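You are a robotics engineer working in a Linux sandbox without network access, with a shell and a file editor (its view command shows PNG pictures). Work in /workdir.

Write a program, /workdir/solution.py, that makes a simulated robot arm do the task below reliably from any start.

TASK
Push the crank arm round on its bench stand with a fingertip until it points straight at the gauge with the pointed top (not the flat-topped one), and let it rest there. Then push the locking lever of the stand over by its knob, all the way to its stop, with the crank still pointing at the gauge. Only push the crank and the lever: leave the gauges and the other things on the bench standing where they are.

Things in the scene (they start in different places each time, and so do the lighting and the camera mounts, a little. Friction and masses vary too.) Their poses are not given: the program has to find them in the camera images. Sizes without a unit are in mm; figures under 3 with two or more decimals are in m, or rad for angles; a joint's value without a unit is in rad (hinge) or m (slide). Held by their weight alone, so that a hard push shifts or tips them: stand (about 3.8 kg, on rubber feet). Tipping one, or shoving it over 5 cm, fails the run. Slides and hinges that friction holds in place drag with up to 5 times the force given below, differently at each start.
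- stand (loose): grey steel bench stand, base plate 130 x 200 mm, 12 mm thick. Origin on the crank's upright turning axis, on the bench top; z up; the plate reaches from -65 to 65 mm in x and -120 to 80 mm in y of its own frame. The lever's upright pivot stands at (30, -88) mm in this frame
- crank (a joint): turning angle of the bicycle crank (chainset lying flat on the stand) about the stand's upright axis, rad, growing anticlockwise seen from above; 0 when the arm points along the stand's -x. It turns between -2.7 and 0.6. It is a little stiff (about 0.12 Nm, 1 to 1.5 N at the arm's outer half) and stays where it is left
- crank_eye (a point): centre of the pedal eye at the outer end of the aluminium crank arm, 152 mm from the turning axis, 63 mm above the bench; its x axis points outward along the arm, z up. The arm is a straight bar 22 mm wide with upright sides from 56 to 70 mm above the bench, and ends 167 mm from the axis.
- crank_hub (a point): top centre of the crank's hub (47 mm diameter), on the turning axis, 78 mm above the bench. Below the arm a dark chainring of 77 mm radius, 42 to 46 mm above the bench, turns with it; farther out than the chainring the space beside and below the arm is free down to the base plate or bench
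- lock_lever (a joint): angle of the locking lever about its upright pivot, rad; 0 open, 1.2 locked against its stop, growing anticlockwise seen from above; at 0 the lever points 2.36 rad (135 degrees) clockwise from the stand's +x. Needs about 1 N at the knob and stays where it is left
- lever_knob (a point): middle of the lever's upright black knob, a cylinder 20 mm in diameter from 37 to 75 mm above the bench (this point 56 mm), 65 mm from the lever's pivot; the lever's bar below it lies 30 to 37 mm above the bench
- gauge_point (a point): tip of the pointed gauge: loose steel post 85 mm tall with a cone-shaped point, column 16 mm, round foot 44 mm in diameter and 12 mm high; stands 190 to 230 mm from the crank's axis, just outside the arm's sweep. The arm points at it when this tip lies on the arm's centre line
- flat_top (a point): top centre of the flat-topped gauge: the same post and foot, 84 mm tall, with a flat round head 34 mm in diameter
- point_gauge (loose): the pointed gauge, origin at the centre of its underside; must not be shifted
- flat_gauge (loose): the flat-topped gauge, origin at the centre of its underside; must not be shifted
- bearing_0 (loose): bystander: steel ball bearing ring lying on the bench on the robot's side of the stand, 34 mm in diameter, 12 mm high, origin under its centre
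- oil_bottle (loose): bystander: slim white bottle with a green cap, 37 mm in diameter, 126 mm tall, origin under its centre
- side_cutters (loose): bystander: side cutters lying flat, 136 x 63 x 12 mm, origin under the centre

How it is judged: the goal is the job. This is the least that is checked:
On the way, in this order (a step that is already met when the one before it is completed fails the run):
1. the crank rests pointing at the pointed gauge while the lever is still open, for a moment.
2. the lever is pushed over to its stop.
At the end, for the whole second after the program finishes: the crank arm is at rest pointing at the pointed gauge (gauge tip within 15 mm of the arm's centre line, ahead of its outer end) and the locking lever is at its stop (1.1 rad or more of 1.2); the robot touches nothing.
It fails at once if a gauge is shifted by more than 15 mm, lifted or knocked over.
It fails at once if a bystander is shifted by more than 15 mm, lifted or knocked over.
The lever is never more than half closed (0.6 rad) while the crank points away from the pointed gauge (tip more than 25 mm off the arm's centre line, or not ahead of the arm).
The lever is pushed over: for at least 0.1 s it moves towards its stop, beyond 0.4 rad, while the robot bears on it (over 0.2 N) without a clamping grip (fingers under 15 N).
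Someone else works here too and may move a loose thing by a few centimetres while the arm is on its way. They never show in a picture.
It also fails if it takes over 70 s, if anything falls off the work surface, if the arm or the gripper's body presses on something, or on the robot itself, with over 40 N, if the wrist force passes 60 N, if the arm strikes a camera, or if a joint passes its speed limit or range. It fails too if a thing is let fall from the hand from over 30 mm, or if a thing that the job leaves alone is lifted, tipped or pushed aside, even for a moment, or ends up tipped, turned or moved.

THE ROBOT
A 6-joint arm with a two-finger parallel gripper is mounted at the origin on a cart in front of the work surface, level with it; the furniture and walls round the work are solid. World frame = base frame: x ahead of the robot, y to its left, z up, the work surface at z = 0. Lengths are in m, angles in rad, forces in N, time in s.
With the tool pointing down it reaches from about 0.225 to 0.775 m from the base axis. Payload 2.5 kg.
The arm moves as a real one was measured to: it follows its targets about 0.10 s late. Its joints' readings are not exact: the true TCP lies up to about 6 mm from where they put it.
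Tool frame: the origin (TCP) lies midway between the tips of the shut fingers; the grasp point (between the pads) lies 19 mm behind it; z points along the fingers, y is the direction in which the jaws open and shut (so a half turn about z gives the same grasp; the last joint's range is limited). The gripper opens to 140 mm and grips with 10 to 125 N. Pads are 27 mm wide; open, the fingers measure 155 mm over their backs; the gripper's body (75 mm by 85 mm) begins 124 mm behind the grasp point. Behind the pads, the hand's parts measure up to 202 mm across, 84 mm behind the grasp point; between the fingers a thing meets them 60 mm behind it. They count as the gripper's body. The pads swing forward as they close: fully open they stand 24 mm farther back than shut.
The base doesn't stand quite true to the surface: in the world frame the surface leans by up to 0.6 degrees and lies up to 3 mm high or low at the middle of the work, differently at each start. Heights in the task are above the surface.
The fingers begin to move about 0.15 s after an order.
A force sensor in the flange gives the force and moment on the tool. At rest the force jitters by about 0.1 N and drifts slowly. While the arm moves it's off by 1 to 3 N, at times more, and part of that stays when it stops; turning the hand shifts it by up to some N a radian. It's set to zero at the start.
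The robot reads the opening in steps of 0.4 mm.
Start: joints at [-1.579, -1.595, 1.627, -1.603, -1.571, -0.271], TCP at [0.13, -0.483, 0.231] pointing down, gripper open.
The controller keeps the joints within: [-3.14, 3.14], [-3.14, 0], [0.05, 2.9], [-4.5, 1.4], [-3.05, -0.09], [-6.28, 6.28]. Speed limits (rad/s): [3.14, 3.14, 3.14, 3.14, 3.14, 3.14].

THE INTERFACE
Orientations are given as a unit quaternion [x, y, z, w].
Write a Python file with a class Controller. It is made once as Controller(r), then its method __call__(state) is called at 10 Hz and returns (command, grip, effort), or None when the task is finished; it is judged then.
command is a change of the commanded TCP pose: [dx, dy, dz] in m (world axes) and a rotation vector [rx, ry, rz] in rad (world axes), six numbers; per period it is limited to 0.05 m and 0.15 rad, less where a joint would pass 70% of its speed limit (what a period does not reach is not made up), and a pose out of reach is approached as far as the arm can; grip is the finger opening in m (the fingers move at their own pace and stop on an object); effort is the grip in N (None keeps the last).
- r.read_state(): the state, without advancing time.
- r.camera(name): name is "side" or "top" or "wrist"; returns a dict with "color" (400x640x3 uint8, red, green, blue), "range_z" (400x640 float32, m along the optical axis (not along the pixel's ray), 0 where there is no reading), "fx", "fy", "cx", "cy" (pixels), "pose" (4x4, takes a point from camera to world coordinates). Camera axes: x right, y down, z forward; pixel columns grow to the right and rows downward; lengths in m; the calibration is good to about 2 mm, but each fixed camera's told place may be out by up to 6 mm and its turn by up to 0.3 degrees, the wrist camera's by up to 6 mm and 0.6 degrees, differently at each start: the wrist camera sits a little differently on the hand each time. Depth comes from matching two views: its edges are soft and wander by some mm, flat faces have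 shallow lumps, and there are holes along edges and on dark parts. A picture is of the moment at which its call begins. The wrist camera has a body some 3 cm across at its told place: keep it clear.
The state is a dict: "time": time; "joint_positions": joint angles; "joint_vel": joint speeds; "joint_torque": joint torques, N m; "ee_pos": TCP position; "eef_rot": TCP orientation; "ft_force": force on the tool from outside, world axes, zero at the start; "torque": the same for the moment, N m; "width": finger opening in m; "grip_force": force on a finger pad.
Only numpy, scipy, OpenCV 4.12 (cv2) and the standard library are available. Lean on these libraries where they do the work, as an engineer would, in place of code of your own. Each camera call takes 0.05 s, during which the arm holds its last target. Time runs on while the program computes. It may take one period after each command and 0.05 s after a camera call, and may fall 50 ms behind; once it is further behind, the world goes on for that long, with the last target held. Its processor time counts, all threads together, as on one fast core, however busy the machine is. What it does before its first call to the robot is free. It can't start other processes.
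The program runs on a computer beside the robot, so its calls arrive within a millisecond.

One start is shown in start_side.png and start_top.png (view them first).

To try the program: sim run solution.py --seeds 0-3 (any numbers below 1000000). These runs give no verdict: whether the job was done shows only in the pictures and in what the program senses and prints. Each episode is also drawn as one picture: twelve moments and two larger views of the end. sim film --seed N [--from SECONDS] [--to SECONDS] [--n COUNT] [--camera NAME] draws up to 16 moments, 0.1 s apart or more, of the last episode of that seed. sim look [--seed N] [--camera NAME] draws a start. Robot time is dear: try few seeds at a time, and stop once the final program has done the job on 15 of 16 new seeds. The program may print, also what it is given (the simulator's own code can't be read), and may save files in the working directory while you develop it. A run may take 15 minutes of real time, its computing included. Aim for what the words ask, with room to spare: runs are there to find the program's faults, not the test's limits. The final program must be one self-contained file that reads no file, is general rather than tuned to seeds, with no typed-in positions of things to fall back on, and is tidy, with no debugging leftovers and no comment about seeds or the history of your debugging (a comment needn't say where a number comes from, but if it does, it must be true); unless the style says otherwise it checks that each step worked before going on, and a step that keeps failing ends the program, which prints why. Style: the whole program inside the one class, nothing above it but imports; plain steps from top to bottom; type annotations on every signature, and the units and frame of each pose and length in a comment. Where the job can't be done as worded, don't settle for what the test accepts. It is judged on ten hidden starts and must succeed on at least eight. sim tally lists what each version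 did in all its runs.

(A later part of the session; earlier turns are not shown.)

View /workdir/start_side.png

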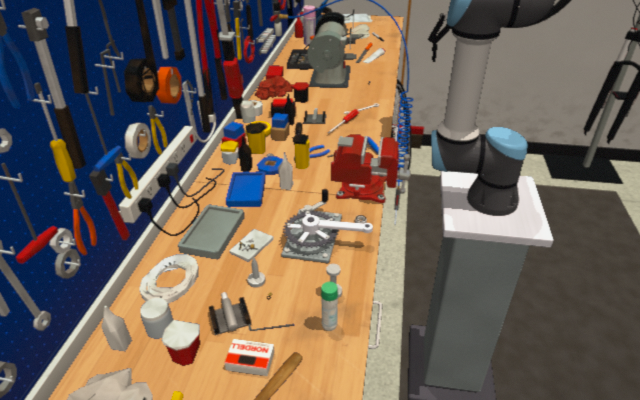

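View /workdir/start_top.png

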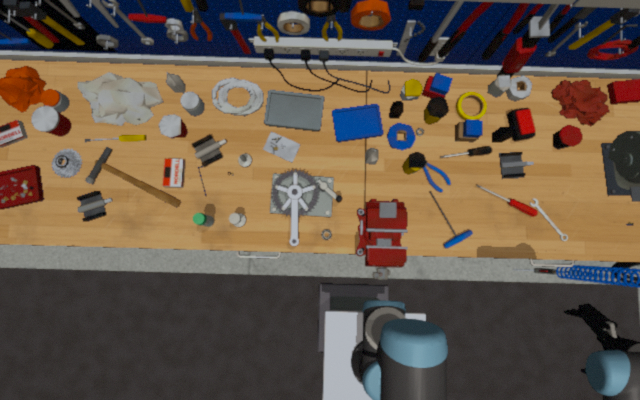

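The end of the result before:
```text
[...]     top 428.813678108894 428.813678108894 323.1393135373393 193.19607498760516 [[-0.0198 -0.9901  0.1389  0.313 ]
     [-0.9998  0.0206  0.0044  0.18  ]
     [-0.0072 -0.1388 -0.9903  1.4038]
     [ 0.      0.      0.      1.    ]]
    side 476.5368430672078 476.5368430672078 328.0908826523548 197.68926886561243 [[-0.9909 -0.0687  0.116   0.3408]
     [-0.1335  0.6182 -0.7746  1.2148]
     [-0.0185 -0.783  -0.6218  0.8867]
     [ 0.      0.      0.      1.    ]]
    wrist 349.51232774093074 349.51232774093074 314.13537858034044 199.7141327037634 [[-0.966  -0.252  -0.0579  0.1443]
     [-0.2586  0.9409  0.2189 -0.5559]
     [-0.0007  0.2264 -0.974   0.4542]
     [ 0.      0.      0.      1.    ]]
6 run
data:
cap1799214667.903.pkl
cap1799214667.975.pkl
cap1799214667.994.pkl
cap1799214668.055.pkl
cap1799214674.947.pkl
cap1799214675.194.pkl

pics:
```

```bash
cd /workdir; cat > v.py <<'E'
import numpy as np, cv2, pickle, glob
def cloud(c):
    v,u=np.mgrid[:400,:640]; z=c['range_z']
    p=np.stack([(u-c['cx'])/c['fx']*z,(v-c['cy'])/c['fy']*z,z],-1)
    return p@c['pose'][:3,:3].T+c['pose'][:3,3]
def hm(c,lo=-.01,hi=.14):
    z=cloud(c)[...,2]
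    im=cv2.applyColorMap((np.clip((z-lo)/(hi-lo),0,1)*255).astype(np.uint8),cv2.COLORMAP_TURBO); im[c['range_z']==0]=0
    return im
if __name__=='__main__':
    rows=[]
    for f in sorted(glob.glob('data/cap*')):
        d=pickle.load(open(f,'rb')); c=d['top']
        a=c['color'][110:280,170:430,::-1]; b=hm(c)[110:280,170:430]
        rows.append(cv2.resize(np.hstack([a,b]),None,fx=3,fy=3,interpolation=cv2.INTER_CUBIC))
    cv2.imwrite('pics/a.png',np.vstack(rows[:3]));cv2.imwrite('pics/b.png',np.vstack(rows[3:]))
E
python3 v.py
```

View /workdir/pics/a.png

View /workdir/pics/b.png

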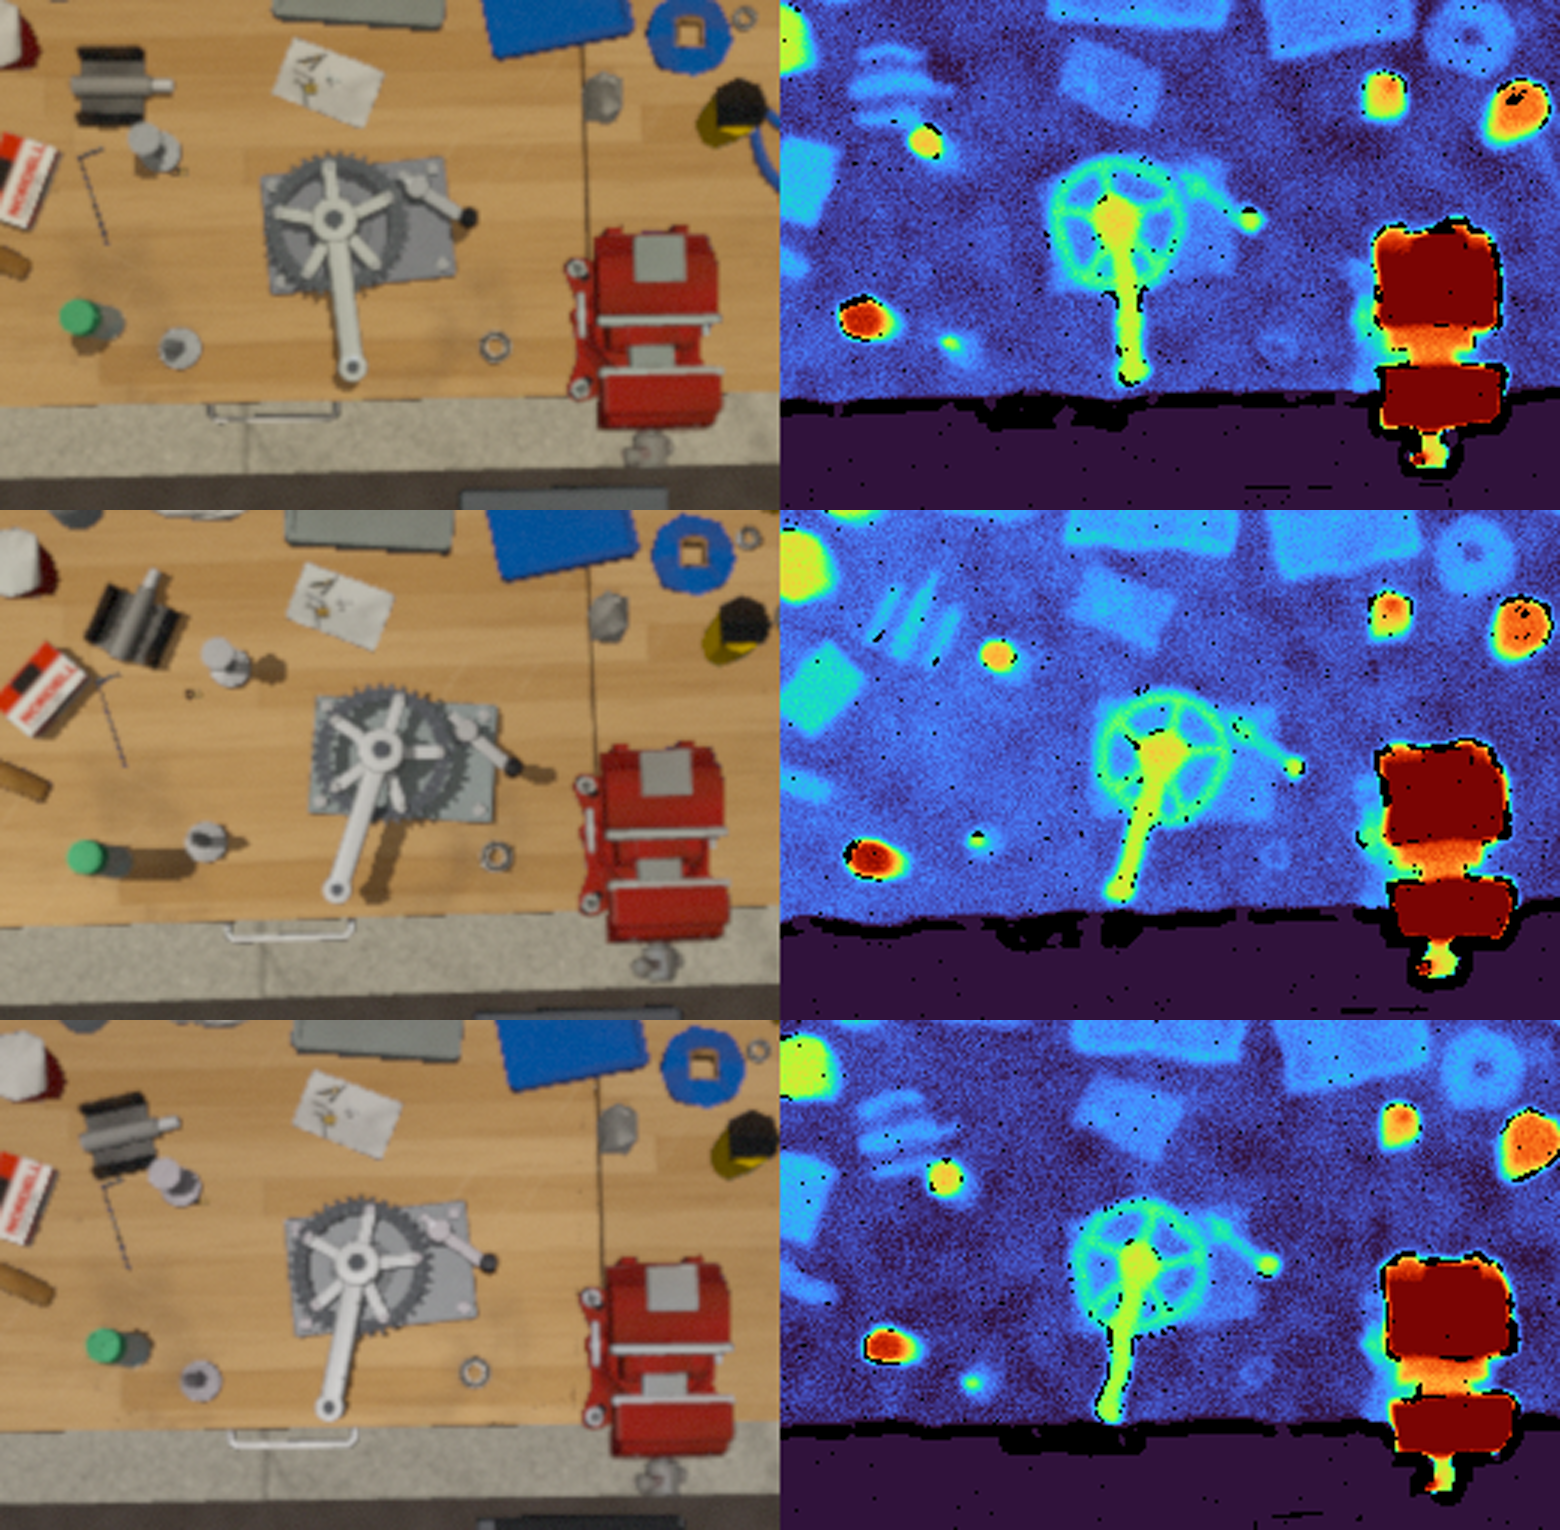

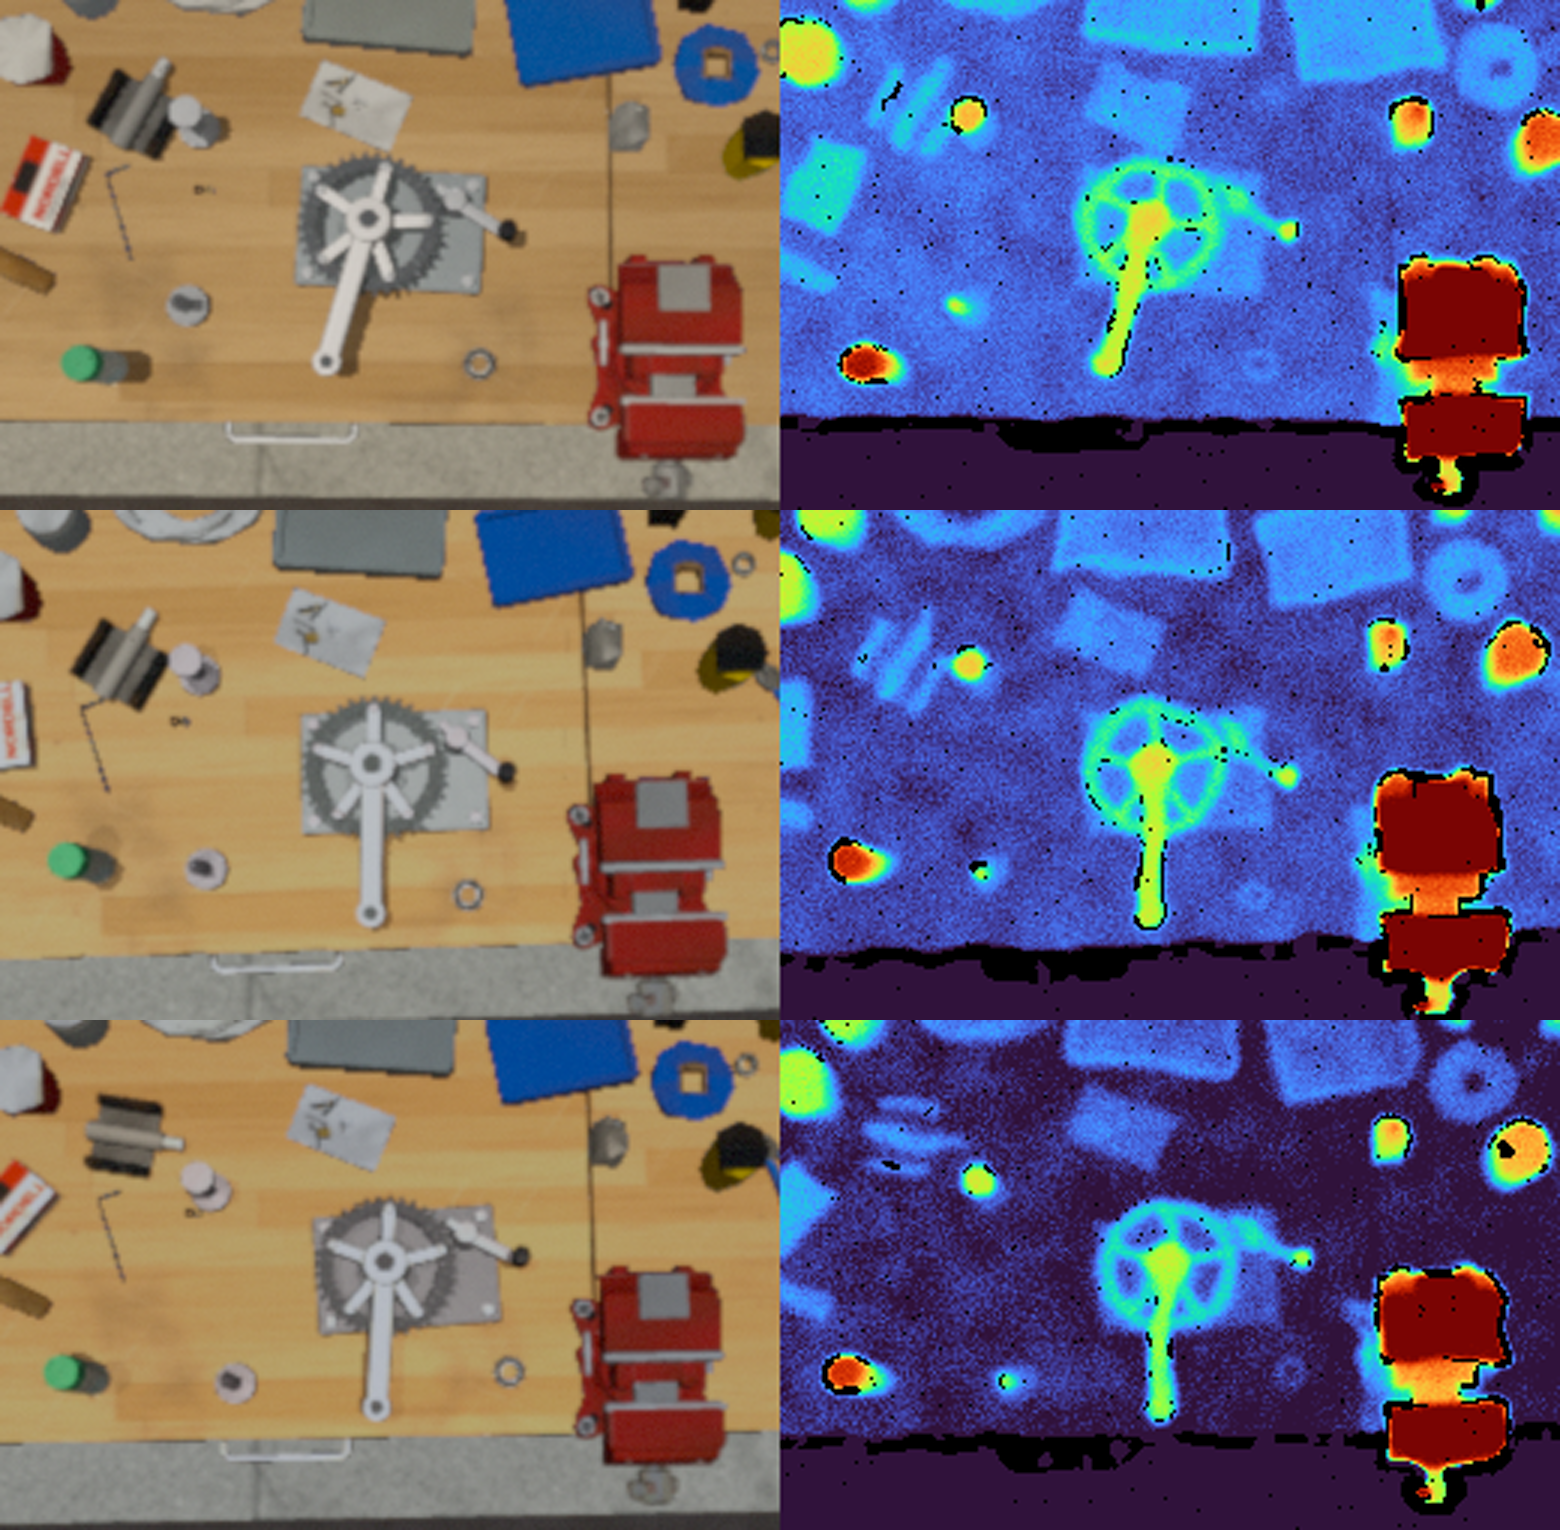

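```bash
cd /workdir; cat > v2.py <<'E'
from v import *
d=pickle.load(open(sorted(glob.glob('data/cap*'))[1],'rb'))
P=np.vstack([cloud(d[n])[d[n]['range_z']>0] for n in('top','side')])
res=.003
i=((1.1-P[:,0])/res).astype(int); j=((.8-P[:,1])/res).astype(int)
H=np.full((400,500),-1.);k=(i>=0)&(i<400)&(j>=0)&(j<500)
np.maximum.at(H,(i[k],j[k]),P[k,2])
im=cv2.applyColorMap((np.clip(H/.4,0,1)*255).astype(np.uint8),cv2.COLORMAP_TURBO);im[H<-.5]=0
im=cv2.resize(im,None,fx=3,fy=3,interpolation=0)
for x in np.arange(0,1.1,.1):
    cv2.line(im,(0,int((1.1-x)*1000)),(1500,int((1.1-x)*1000)),(128,128,128));cv2.putText(im,f'{x:.1f}',(0,int((1.1-x)*1000)),0,.5,(255,255,255))
for y in np.arange(-.6,.8,.1):
    cv2.line(im,(int((.8-y)*1000),0),(int((.8-y)*1000),1200),(128,128,128));cv2.putText(im,f'{y:.1f}',(int((.8-y)*1000),1190),0,.5,(255,255,255))
cv2.imwrite('pics/a.png',im)
k=(P[:,0]>.3)&(P[:,0]<.55)&(P[:,1]>-.15)&(P[:,1]<.1);print(np.percentile(P[k,2],[90,99,100]))
cv2.imwrite('pics/b.png',d['wrist']['color'][...,::-1])
from scipy.spatial.transform import Rotation as R
T=np.eye(4);T[:3,:3]=R.from_quat(d['st']['eef_rot']).as_matrix();T[:3,3]=d['st']['ee_pos']
np.set_printoptions(precision=4,suppress=True);print(T,np.linalg.inv(T)@d['wrist']['pose'])
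E
python3 v2.py
```

View /workdir/pics/a.png

View /workdir/pics/b.png

```text
[0.15748995 0.16833309 0.17568522]
[[ 0.2598 -0.9657 -0.      0.1299]
 [-0.9657 -0.2598  0.     -0.4828]
 [-0.      0.     -1.      0.2312]
 [ 0.      0.      0.      1.    ]] [[-0.0012 -0.974  -0.2264  0.0743]
 [ 1.     -0.0011 -0.001   0.005 ]
 [ 0.0007 -0.2264  0.974  -0.2231]
 [ 0.      0.      0.      1.    ]]
```

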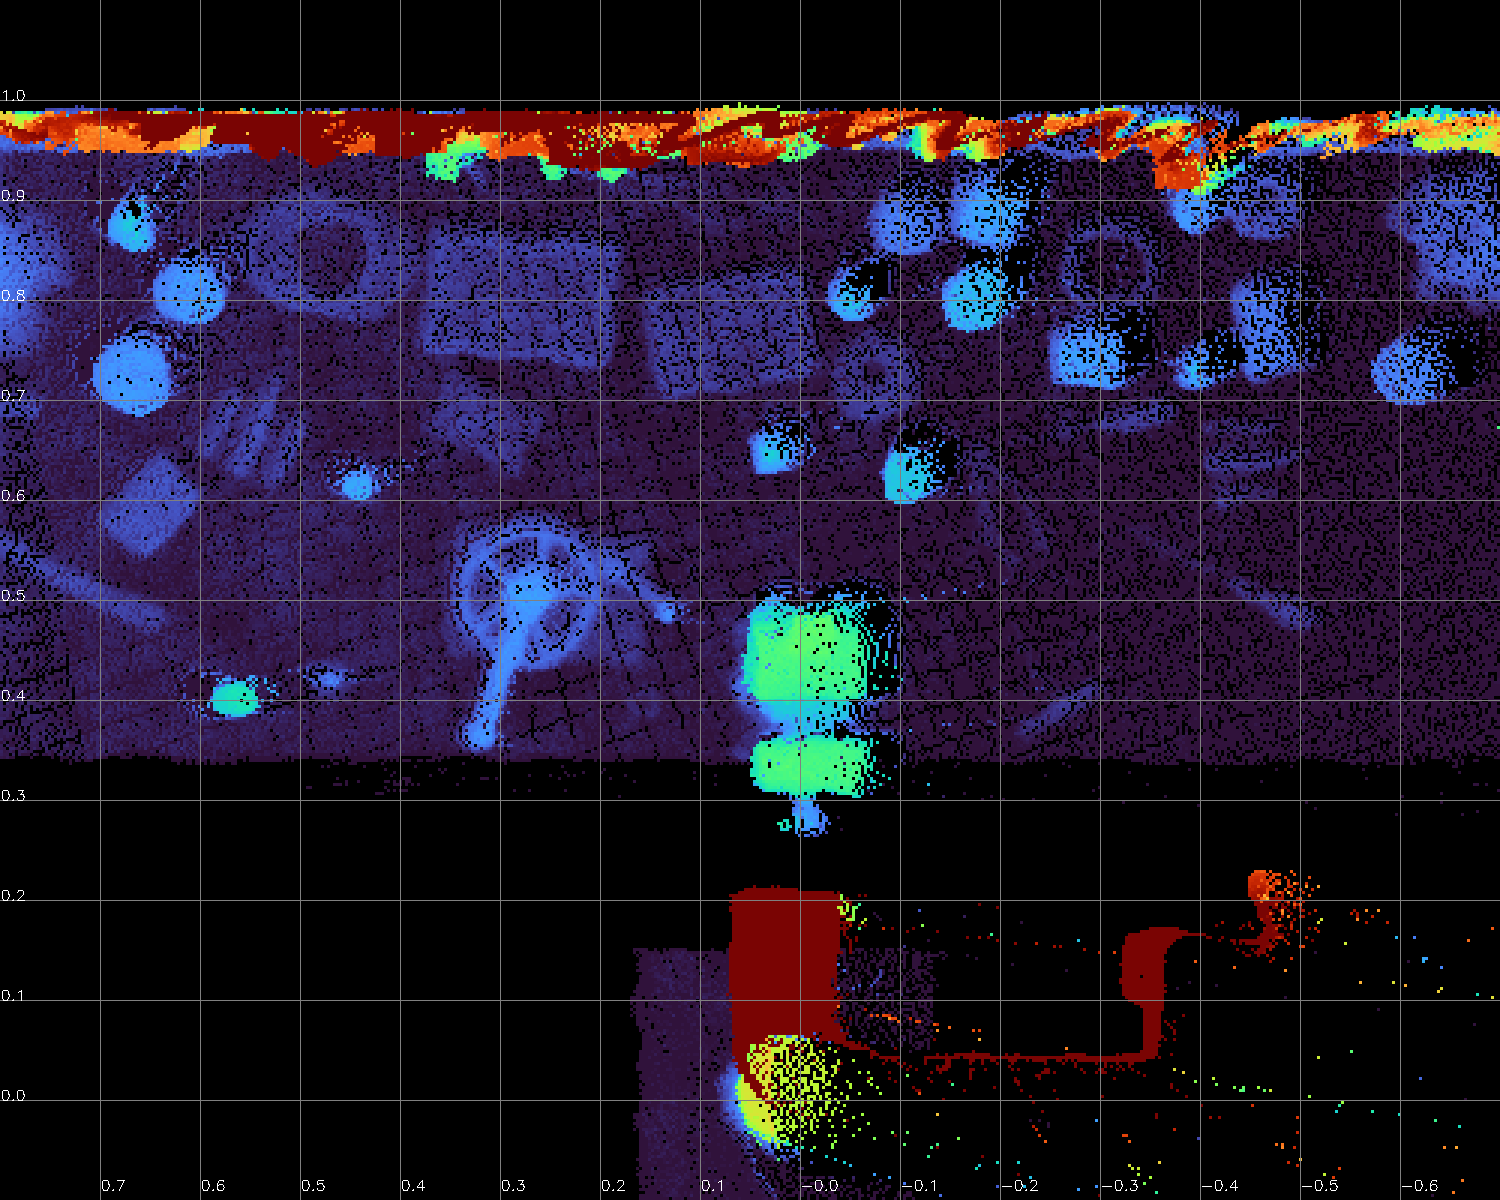

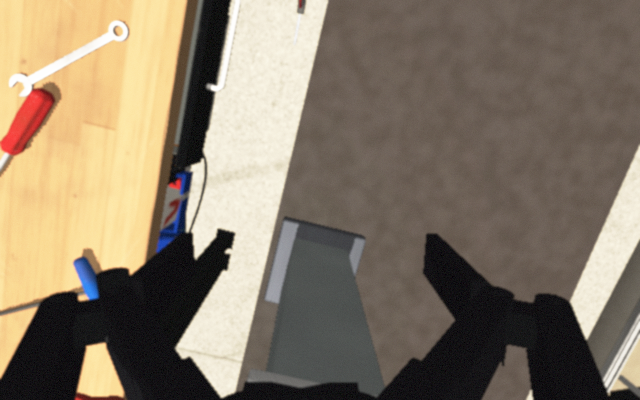

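```bash
cd /workdir; cat > cap2.py <<'E'
import numpy as np, pickle, time, os
from scipy.spatial.transform import Rotation as R
class Controller:
    def __init__(s,r): s.r=r; s.g=s.run(); s.log=[]
    def __call__(s,st):
        s.st=st
        c=next(s.g,None)
        return None if c is None else (c,0.0,10.)
    def go(s,p,yaw,T):
        p=np.array(p);p0=s.p.copy();y0=s.yaw;n=int(T*10)
        for i in range(1,n+1):
            u=i/n;u=u*u*(3-2*u)
            q=p0+(p-p0)*u;y=y0+(yaw-y0)*u
            c=np.r_[q-s.p,0,0,y-s.yaw];s.p=q;s.yaw=y
            yield c
        for i in range(5):
            yield np.zeros(6)
            print(np.round((s.st['ee_pos']-p)*1000,1),np.round(s.st['ft_force'],2),s.st['width'],s.st['grip_force'])
    def snap(s):
        d={n:s.r.camera(n) for n in ("top","side","wrist")};d['st']=s.st;s.log.append(d)
    def run(s):
        s.p=s.st['ee_pos'].copy();m=R.from_quat(s.st['eef_rot']).as_matrix();s.yaw=np.arctan2(m[1,0],m[0,0])
        s.snap()
        yield from s.go([.4,-.3,.32],-.6,1.8)
        yield from s.go([.46,.3,.30],0,2.5); s.snap()
        yield from s.go([.44,.3,.18],0,1); s.snap()
        yield from s.go([.52,.35,.18],0,1); s.snap()
        yield from s.go([.5,.26,.18],np.pi/2,2); s.snap()
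        pickle.dump(s.log,open(f'data/w{time.time():.3f}.pkl','wb'))
E
sim run cap2.py --seeds 6-8 | head -70; cat > v3.py <<'E'
from v import *
import sys
L=pickle.load(open(sorted(glob.glob('data/w*'))[int(sys.argv[1])],'rb'))
cv2.imwrite('pics/a.png',np.vstack([np.hstack([d['wrist']['color'][...,::-1],hm(d['wrist'])]) for d in L[1:]]))
cv2.imwrite('pics/b.png',np.hstack([cv2.resize(d['side']['color'][20:320,220:420,::-1],None,fx=4,fy=4,interpolation=cv2.INTER_CUBIC) for d in (L[2],L[4])]))
E
python3 v3.py 0
```

View /workdir/pics/a.png

View /workdir/pics/b.png

```text
seed 6: ran (12.85 s)
  peaks (forces smoothed over 0.04 s; joint_speed as a share of its limit): {'wrist_N': 0.94, 'joint_speed': 0.4}
  printed:
    [-0.4 -0.3 -0.1] [-3.97  0.35 -0.23] 0.0 0.0
    [ 0. -0. -0.] [-3.91  0.2  -0.14] 0.0 0.0
    [ 0.  0. -0.] [-4.17  0.16 -0.03] 0.0 0.0
    [ 0.  0. -0.] [-4.    0.15 -0.08] 0.0 0.0
    [ 0.  0. -0.] [-4.09  0.15 -0.1 ] 0.0 0.0
    [-0.1 -0.5 -0.1] [-6.26 -1.54  0.16] 0.0 0.0
    [-0.  -0.  -0.1] [-6.14 -1.76 -0.27] 0.0 0.0
    [ 0. -0. -0.] [-6.25 -2.14 -0.05] 0.0 0.0
    [ 0. -0. -0.] [-6.29 -2.07 -0.02] 0.0 0.0
    [ 0.  0. -0.] [-6.21 -2.03  0.02] 0.0 0.0
    [ 0.  -0.   0.5] [-5.94 -1.48 -0.21] 0.0 0.0
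    [-0. -0.  0.] [-5.82 -1.43  0.38] 0.0 0.0
    [-0.  0. -0.] [-5.93 -1.35  0.57] 0.0 0.0
    [ 0. -0. -0.] [-5.93 -1.39  0.45] 0.0 0.0
    [-0. -0. -0.] [-5.94 -1.43  0.41] 0.0 0.0
    [-0.4 -0.3 -0.1] [-6.26 -1.59  0.2 ] 0.0 0.0
    [-0.  -0.  -0.1] [-6.38 -1.52  0.19] 0.0 0.0
    [ 0.  0. -0.] [-6.56 -1.72  0.04] 0.0 0.0
    [ 0.  0. -0.] [-6.44 -1.39  0.14] 0.0 0.0
    [-0. -0. -0.] [-6.51 -1.57  0.27] 0.0 0.0
    [0.  0.1 0. ] [-5.16 -8.32  0.35] 0.0 0.0
    [ 0.  0. -0.] [-5.13 -8.11  0.04] 0.0 0.0
    [0. 0. 0.] [-4.98 -8.29  0.06] 0.0 0.0
    [ 0.  0. -0.] [-5.28 -8.23  0.07] 0.0 0.0
    [ 0.  0. -0.] [-5.18 -8.25  0.07] 0.0 0.0
seed 7: ran (12.85 s)
  peaks (forces smoothed over 0.04 s; joint_speed as a share of its limit): {'wrist_N': 0.93, 'joint_speed': 0.4}
  printed:
    [-0.4 -0.3 -0.1] [-1.26  1.45  0.19] 0.0 0.0
    [-0. -0. -0.] [-2.02  1.56 -0.27] 0.0 0.0
    [ 0.  0. -0.] [-2.04  1.26 -0.06] 0.0 0.0
    [ 0.  0. -0.] [-2.17  1.31 -0.2 ] 0.0 0.0
    [0. 0. 0.] [-2.11  1.49 -0.18] 0.0 0.0
    [-0.1 -0.4 -0.1] [-3.47  1.36  0.23] 0.0 0.0
    [-0. -0. -0.] [-3.4   0.86  0.27] 0.0 0.0
    [-0.  0. -0.] [-3.44  0.89  0.37] 0.0 0.0
    [0. 0. 0.] [-3.75  0.9   0.28] 0.0 0.0
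    [0. 0. 0.] [-3.57  1.07  0.47] 0.0 0.0
    [-0.  -0.   0.5] [-3.32  1.56  0.16] 0.0 0.0
    [-0.  0.  0.] [-3.29  1.57  0.29] 0.0 0.0
    [ 0. -0. -0.] [-3.29  1.53  0.36] 0.0 0.0
    [0. 0. 0.] [-3.25  1.51  0.34] 0.0 0.0
    [0. 0. 0.] [-3.09  1.7   0.34] 0.0 0.0
    [-0.4 -0.3 -0.1] [-2.9   1.08 -0.3 ] 0.0 0.0
    [-0.  -0.  -0.1] [-3.52  1.19  0.23] 0.0 0.0
    [-0.  0. -0.] [-3.39  1.06  0.29] 0.0 0.0
    [0. 0. 0.] [-3.66  1.11  0.15] 0.0 0.0
    [-0.  0.  0.] [-3.64  1.1   0.19] 0.0 0.0
    [0.  0.1 0. ] [-5.01 -1.07 -0.32] 0.0 0.0
    [0. 0. 0.] [-5.34 -1.26 -0.09] 0.0 0.0
    [ 0.  0. -0.] [-5.44 -1.42 -0.04] 0.0 0.0
    [-0.  0.  0.] [-5.43 -1.36 -0.14] 0.0 0.0
    [ 0.  0. -0.] [-5.32 -1.3  -0.06] 0.0 0.0
seed 8: ran (12.85 s)
  peaks (forces smoothed over 0.04 s; joint_speed as a share of its limit): {'wrist_N': 0.96, 'joint_speed': 0.4}
  printed:
    [-0.4 -0.3 -0.1] [ 4.31 -1.02 -0.54] 0.0 0.0
    [-0. -0. -0.] [ 4.19 -1.23 -0.11] 0.0 0.0
    [ 0.  0. -0.] [ 4.14 -1.09 -0.18] 0.0 0.0
    [ 0. -0. -0.] [ 4.21 -1.   -0.32] 0.0 0.0
    [-0. -0. -0.] [ 4.13 -1.15 -0.07] 0.0 0.0
    [-0.1 -0.5 -0.1] [7.67 0.46 0.05] 0.0 0.0
    [-0. -0. -0.] [ 8.13 -0.    0.19] 0.0 0.0
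    [-0.  0. -0.] [8.   0.09 0.22] 0.0 0.0
    [-0.  0. -0.] [7.93 0.01 0.03] 0.0 0.0
    [-0. -0. -0.] [8.04 0.12 0.17] 0.0 0.0
    [-0.  -0.   0.5] [ 8.11  0.8  -0.42] 0.0 0.0
```

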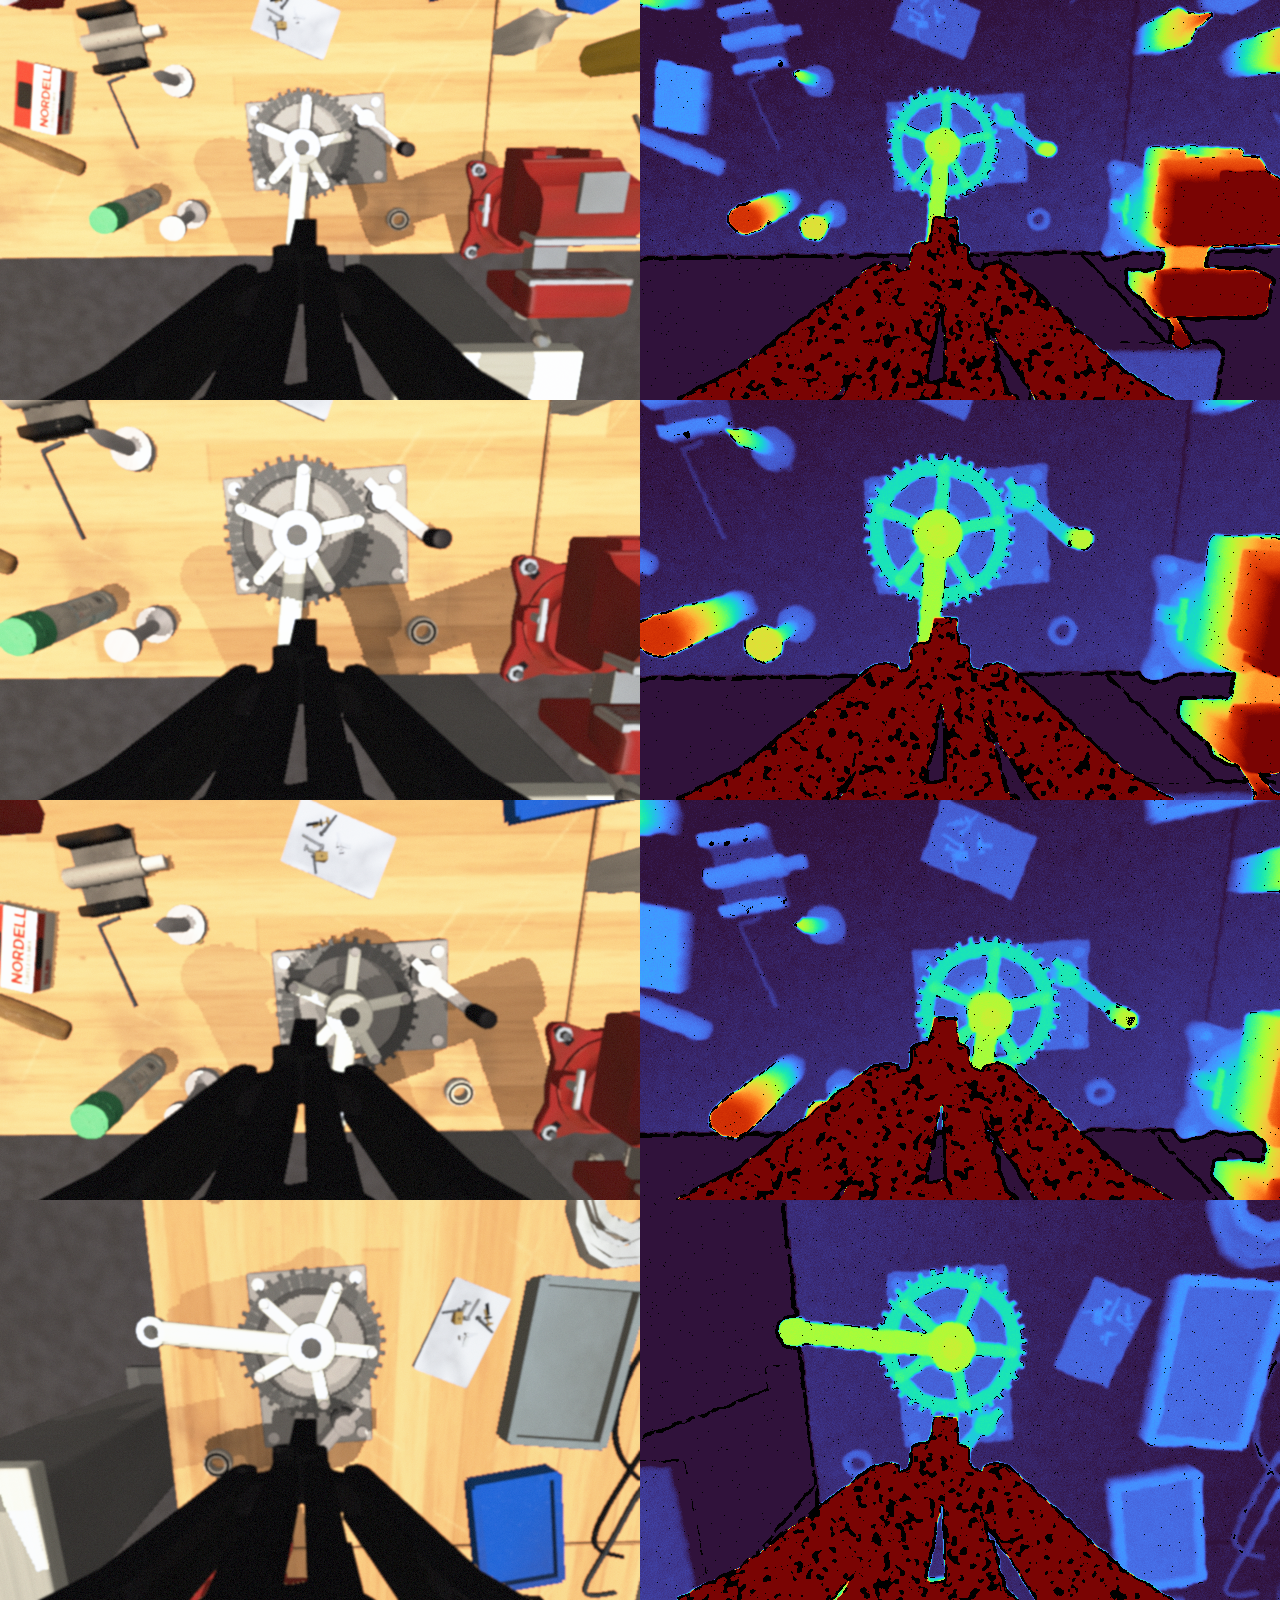

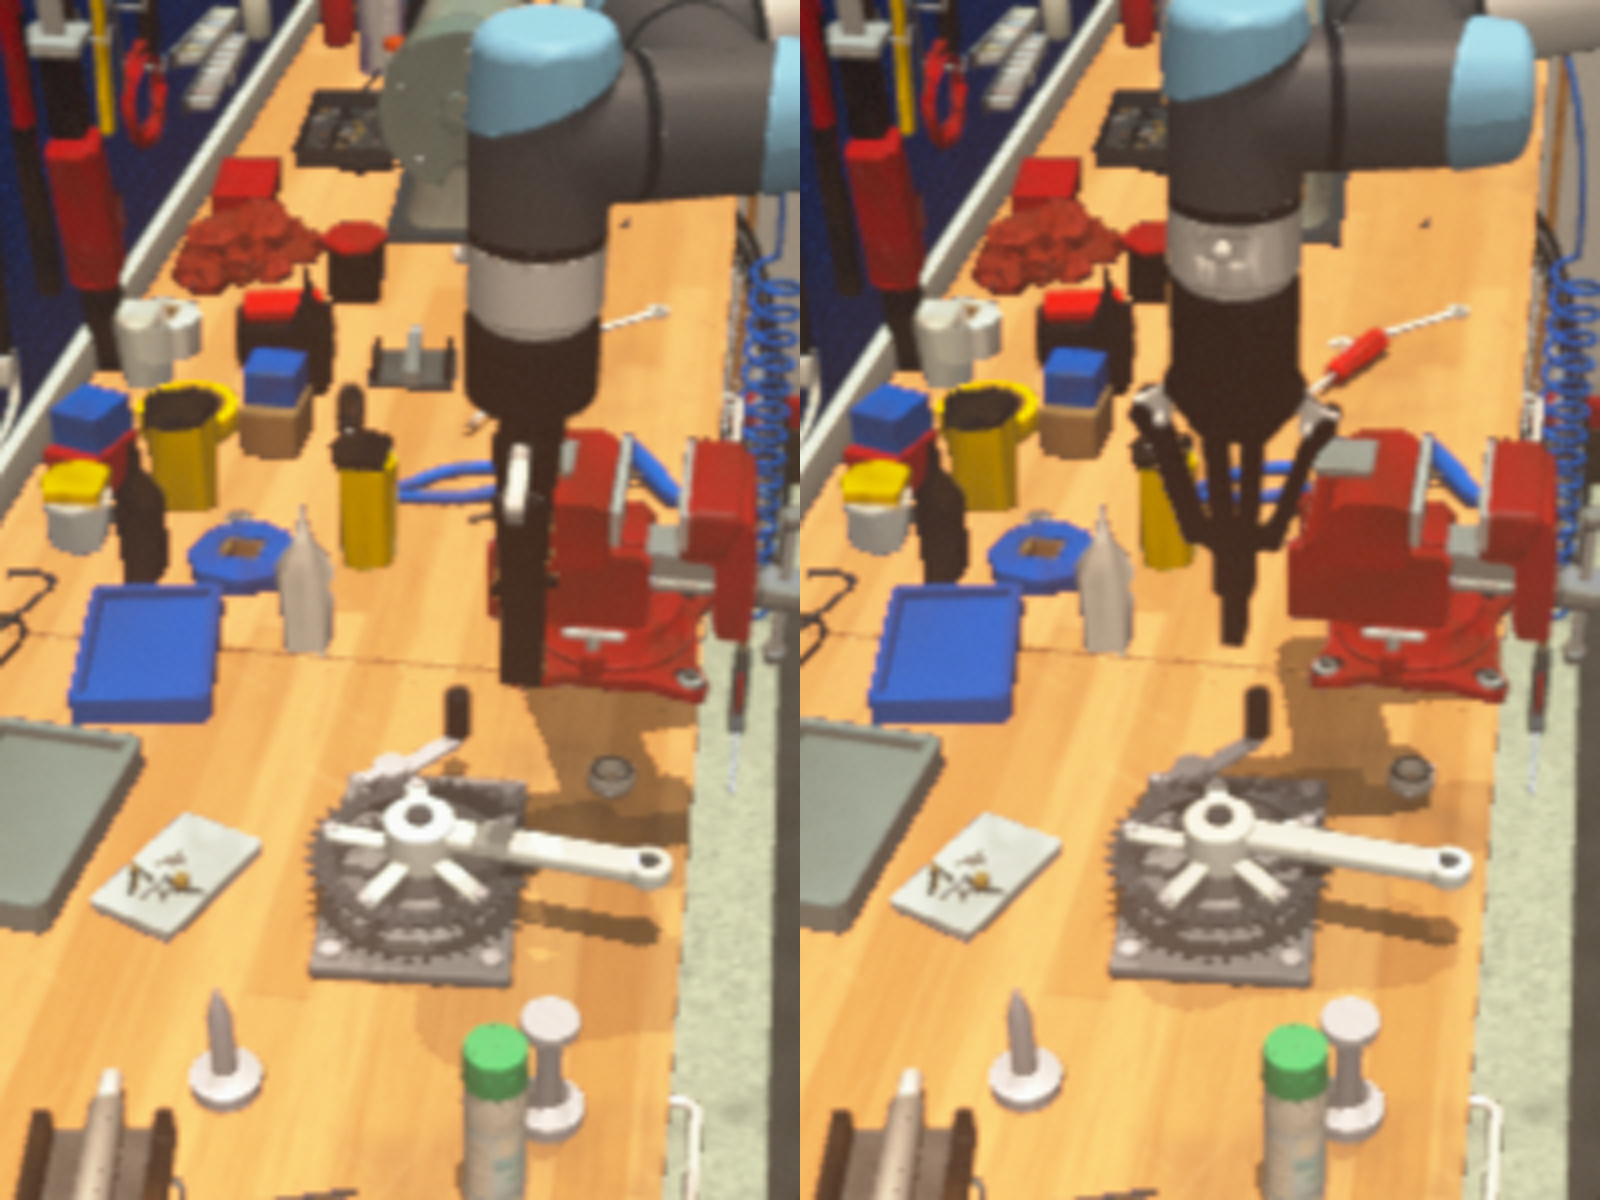

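```bash
cd /workdir; cat > v4.py <<'E'
from v import *
from scipy.spatial.transform import Rotation as R
from scipy.optimize import least_squares
np.set_printoptions(precision=1,suppress=True,linewidth=150)
ims=[]
for f in sorted(glob.glob('data/w*')):
    L=pickle.load(open(f,'rb'));print(f)
    for d in L[1:]:
        T=np.eye(4);T[:3,:3]=R.from_quat(d['st']['eef_rot']).as_matrix();T[:3,3]=d['st']['ee_pos']
        c=d['wrist'];P=cloud(c)[c['range_z']>0]
        Q=(P-T[:3,3])@T[:3,:3]*1000
        F=Q[(Q[:,2]<20)&(abs(Q[:,0])<50)&(abs(Q[:,1])<90)]
        tip=F[(F[:,2]>-25)&(abs(F[:,1])<20)]
        k=(abs(P[:,2])<.012)&(P[:,0]>.36)&(abs(P[:,1]-.3)<.3)&(P[:,0]<.75);B=P[k][::7]
        A=np.c_[B[:,:2]-[.5,.3],np.ones(len(B))]
        pl=least_squares(lambda w:A@w-B[:,2],np.zeros(3),loss='cauchy',f_scale=.001).x
        h=P[:,2]-np.c_[P[:,:2]-[.5,.3],np.ones(len(P))]@pl
        k=(h>.074)&(h<.083)&(np.hypot(P[:,0]-.5,P[:,1]-.29)<.07)
        print('tip',len(tip),'x',np.percentile(tip[:,0],[10,50,90]),'y',np.percentile(tip[:,1],[3,50,97]),'z',np.percentile(tip[:,2],[90,98]),'plane',pl*1000,'hub',P[k].mean(0)*1000,k.sum())
    im=np.zeros((700,800,3),np.uint8)
    for q in F:
        cv2.circle(im,(int(q[1]*3+250),int(q[2]*3+600)),0,(255,255,255));cv2.circle(im,(int(q[0]*3+650),int(q[2]*3+600)),0,(0,255,255))
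    for z in range(-180,20,20): cv2.line(im,(0,z*3+600),(800,z*3+600),(90,0,0))
    for y in range(-80,81,20): cv2.line(im,(y*3+250,0),(y*3+250,700),(90,0,0))
    cv2.line(im,(650,0),(650,700),(0,0,200))
    ims.append(im)
cv2.imwrite('pics/a.png',np.hstack(ims[:2]))
E
python3 v4.py
```

View /workdir/pics/a.png

```text
data/w1799214835.994.pkl
tip 202 x [ 4.9 10.  10.4] y [-9.6 -2.1  5.4] z [ 2.2 15.2] plane [-16.2  -3.8  -6.5] hub [498.9 309.7  69.4] 635
tip 208 x [ 2.   9.8 10.4] y [-8.6 -0.8 11.8] z [ 8.3 16.5] plane [-16.   -4.1  -6.3] hub [499.6 310.4  69.5] 1345
tip 234 x [ 2.9 10.  10.5] y [-8.9 -0.7  6.7] z [ 1.2 12.8] plane [-16.   -4.3  -5.3] hub [500.5 310.4  70.6] 1198
tip 255 x [ 4.4  9.9 10.4] y [-8.3 -1.1  6. ] z [ 0.7 13.2] plane [-9.1 -1.8 -5.6] hub [502.2 308.1  70.2] 1312
data/w1799214836.533.pkl
tip 167 x [ 6.  10.9 12. ] y [-6.4  1.5  9.3] z [-4.4  7.7] plane [-21.    6.7   2.6] hub [514.1 266.5  77.8] 601
tip 137 x [ 0.7 10.3 12. ] y [-6.2 -0.7 17.3] z [ 6.3 16.1] plane [-20.9   6.3   2. ] hub [515.2 266.9  77.3] 1257
tip 217 x [-1.3 11.1 11.9] y [-11.    1.7  17.7] z [ 6.3 14.5] plane [-21.    6.1   2.7] hub [516.1 266.7  78. ] 1089
tip 178 x [ 6.8 11.3 11.8] y [-6.2  0.7 13. ] z [-3.2  5.7] plane [-20.9  -0.4   2.7] hub [518.2 267.4  78.1] 1029
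data/w1799214838.195.pkl
tip 240 x [-0.4 11.5 12.1] y [-9.3 -0.5 12.3] z [ 3.5 15. ] plane [-12.2   7.9  -0.1] hub [495.  278.9  75.6] 537
tip 248 x [ 2.4 11.4 12.2] y [-8.6  0.3 12.9] z [ 1.7 10.9] plane [-12.4   7.5  -0.8] hub [495.9 279.2  74.8] 1115
tip 171 x [ 0.4 11.5 12.2] y [-6.9  2.9 11.9] z [ 0.1 11.6] plane [-12.5   7.4   0.5] hub [498.4 278.6  76.1] 974
tip 250 x [-0.  11.6 12.1] y [-11.5   0.6  11.6] z [-0.8 14.6] plane [-4.1  2.9 -0. ] hub [497.9 276.9  75.7] 1074
```

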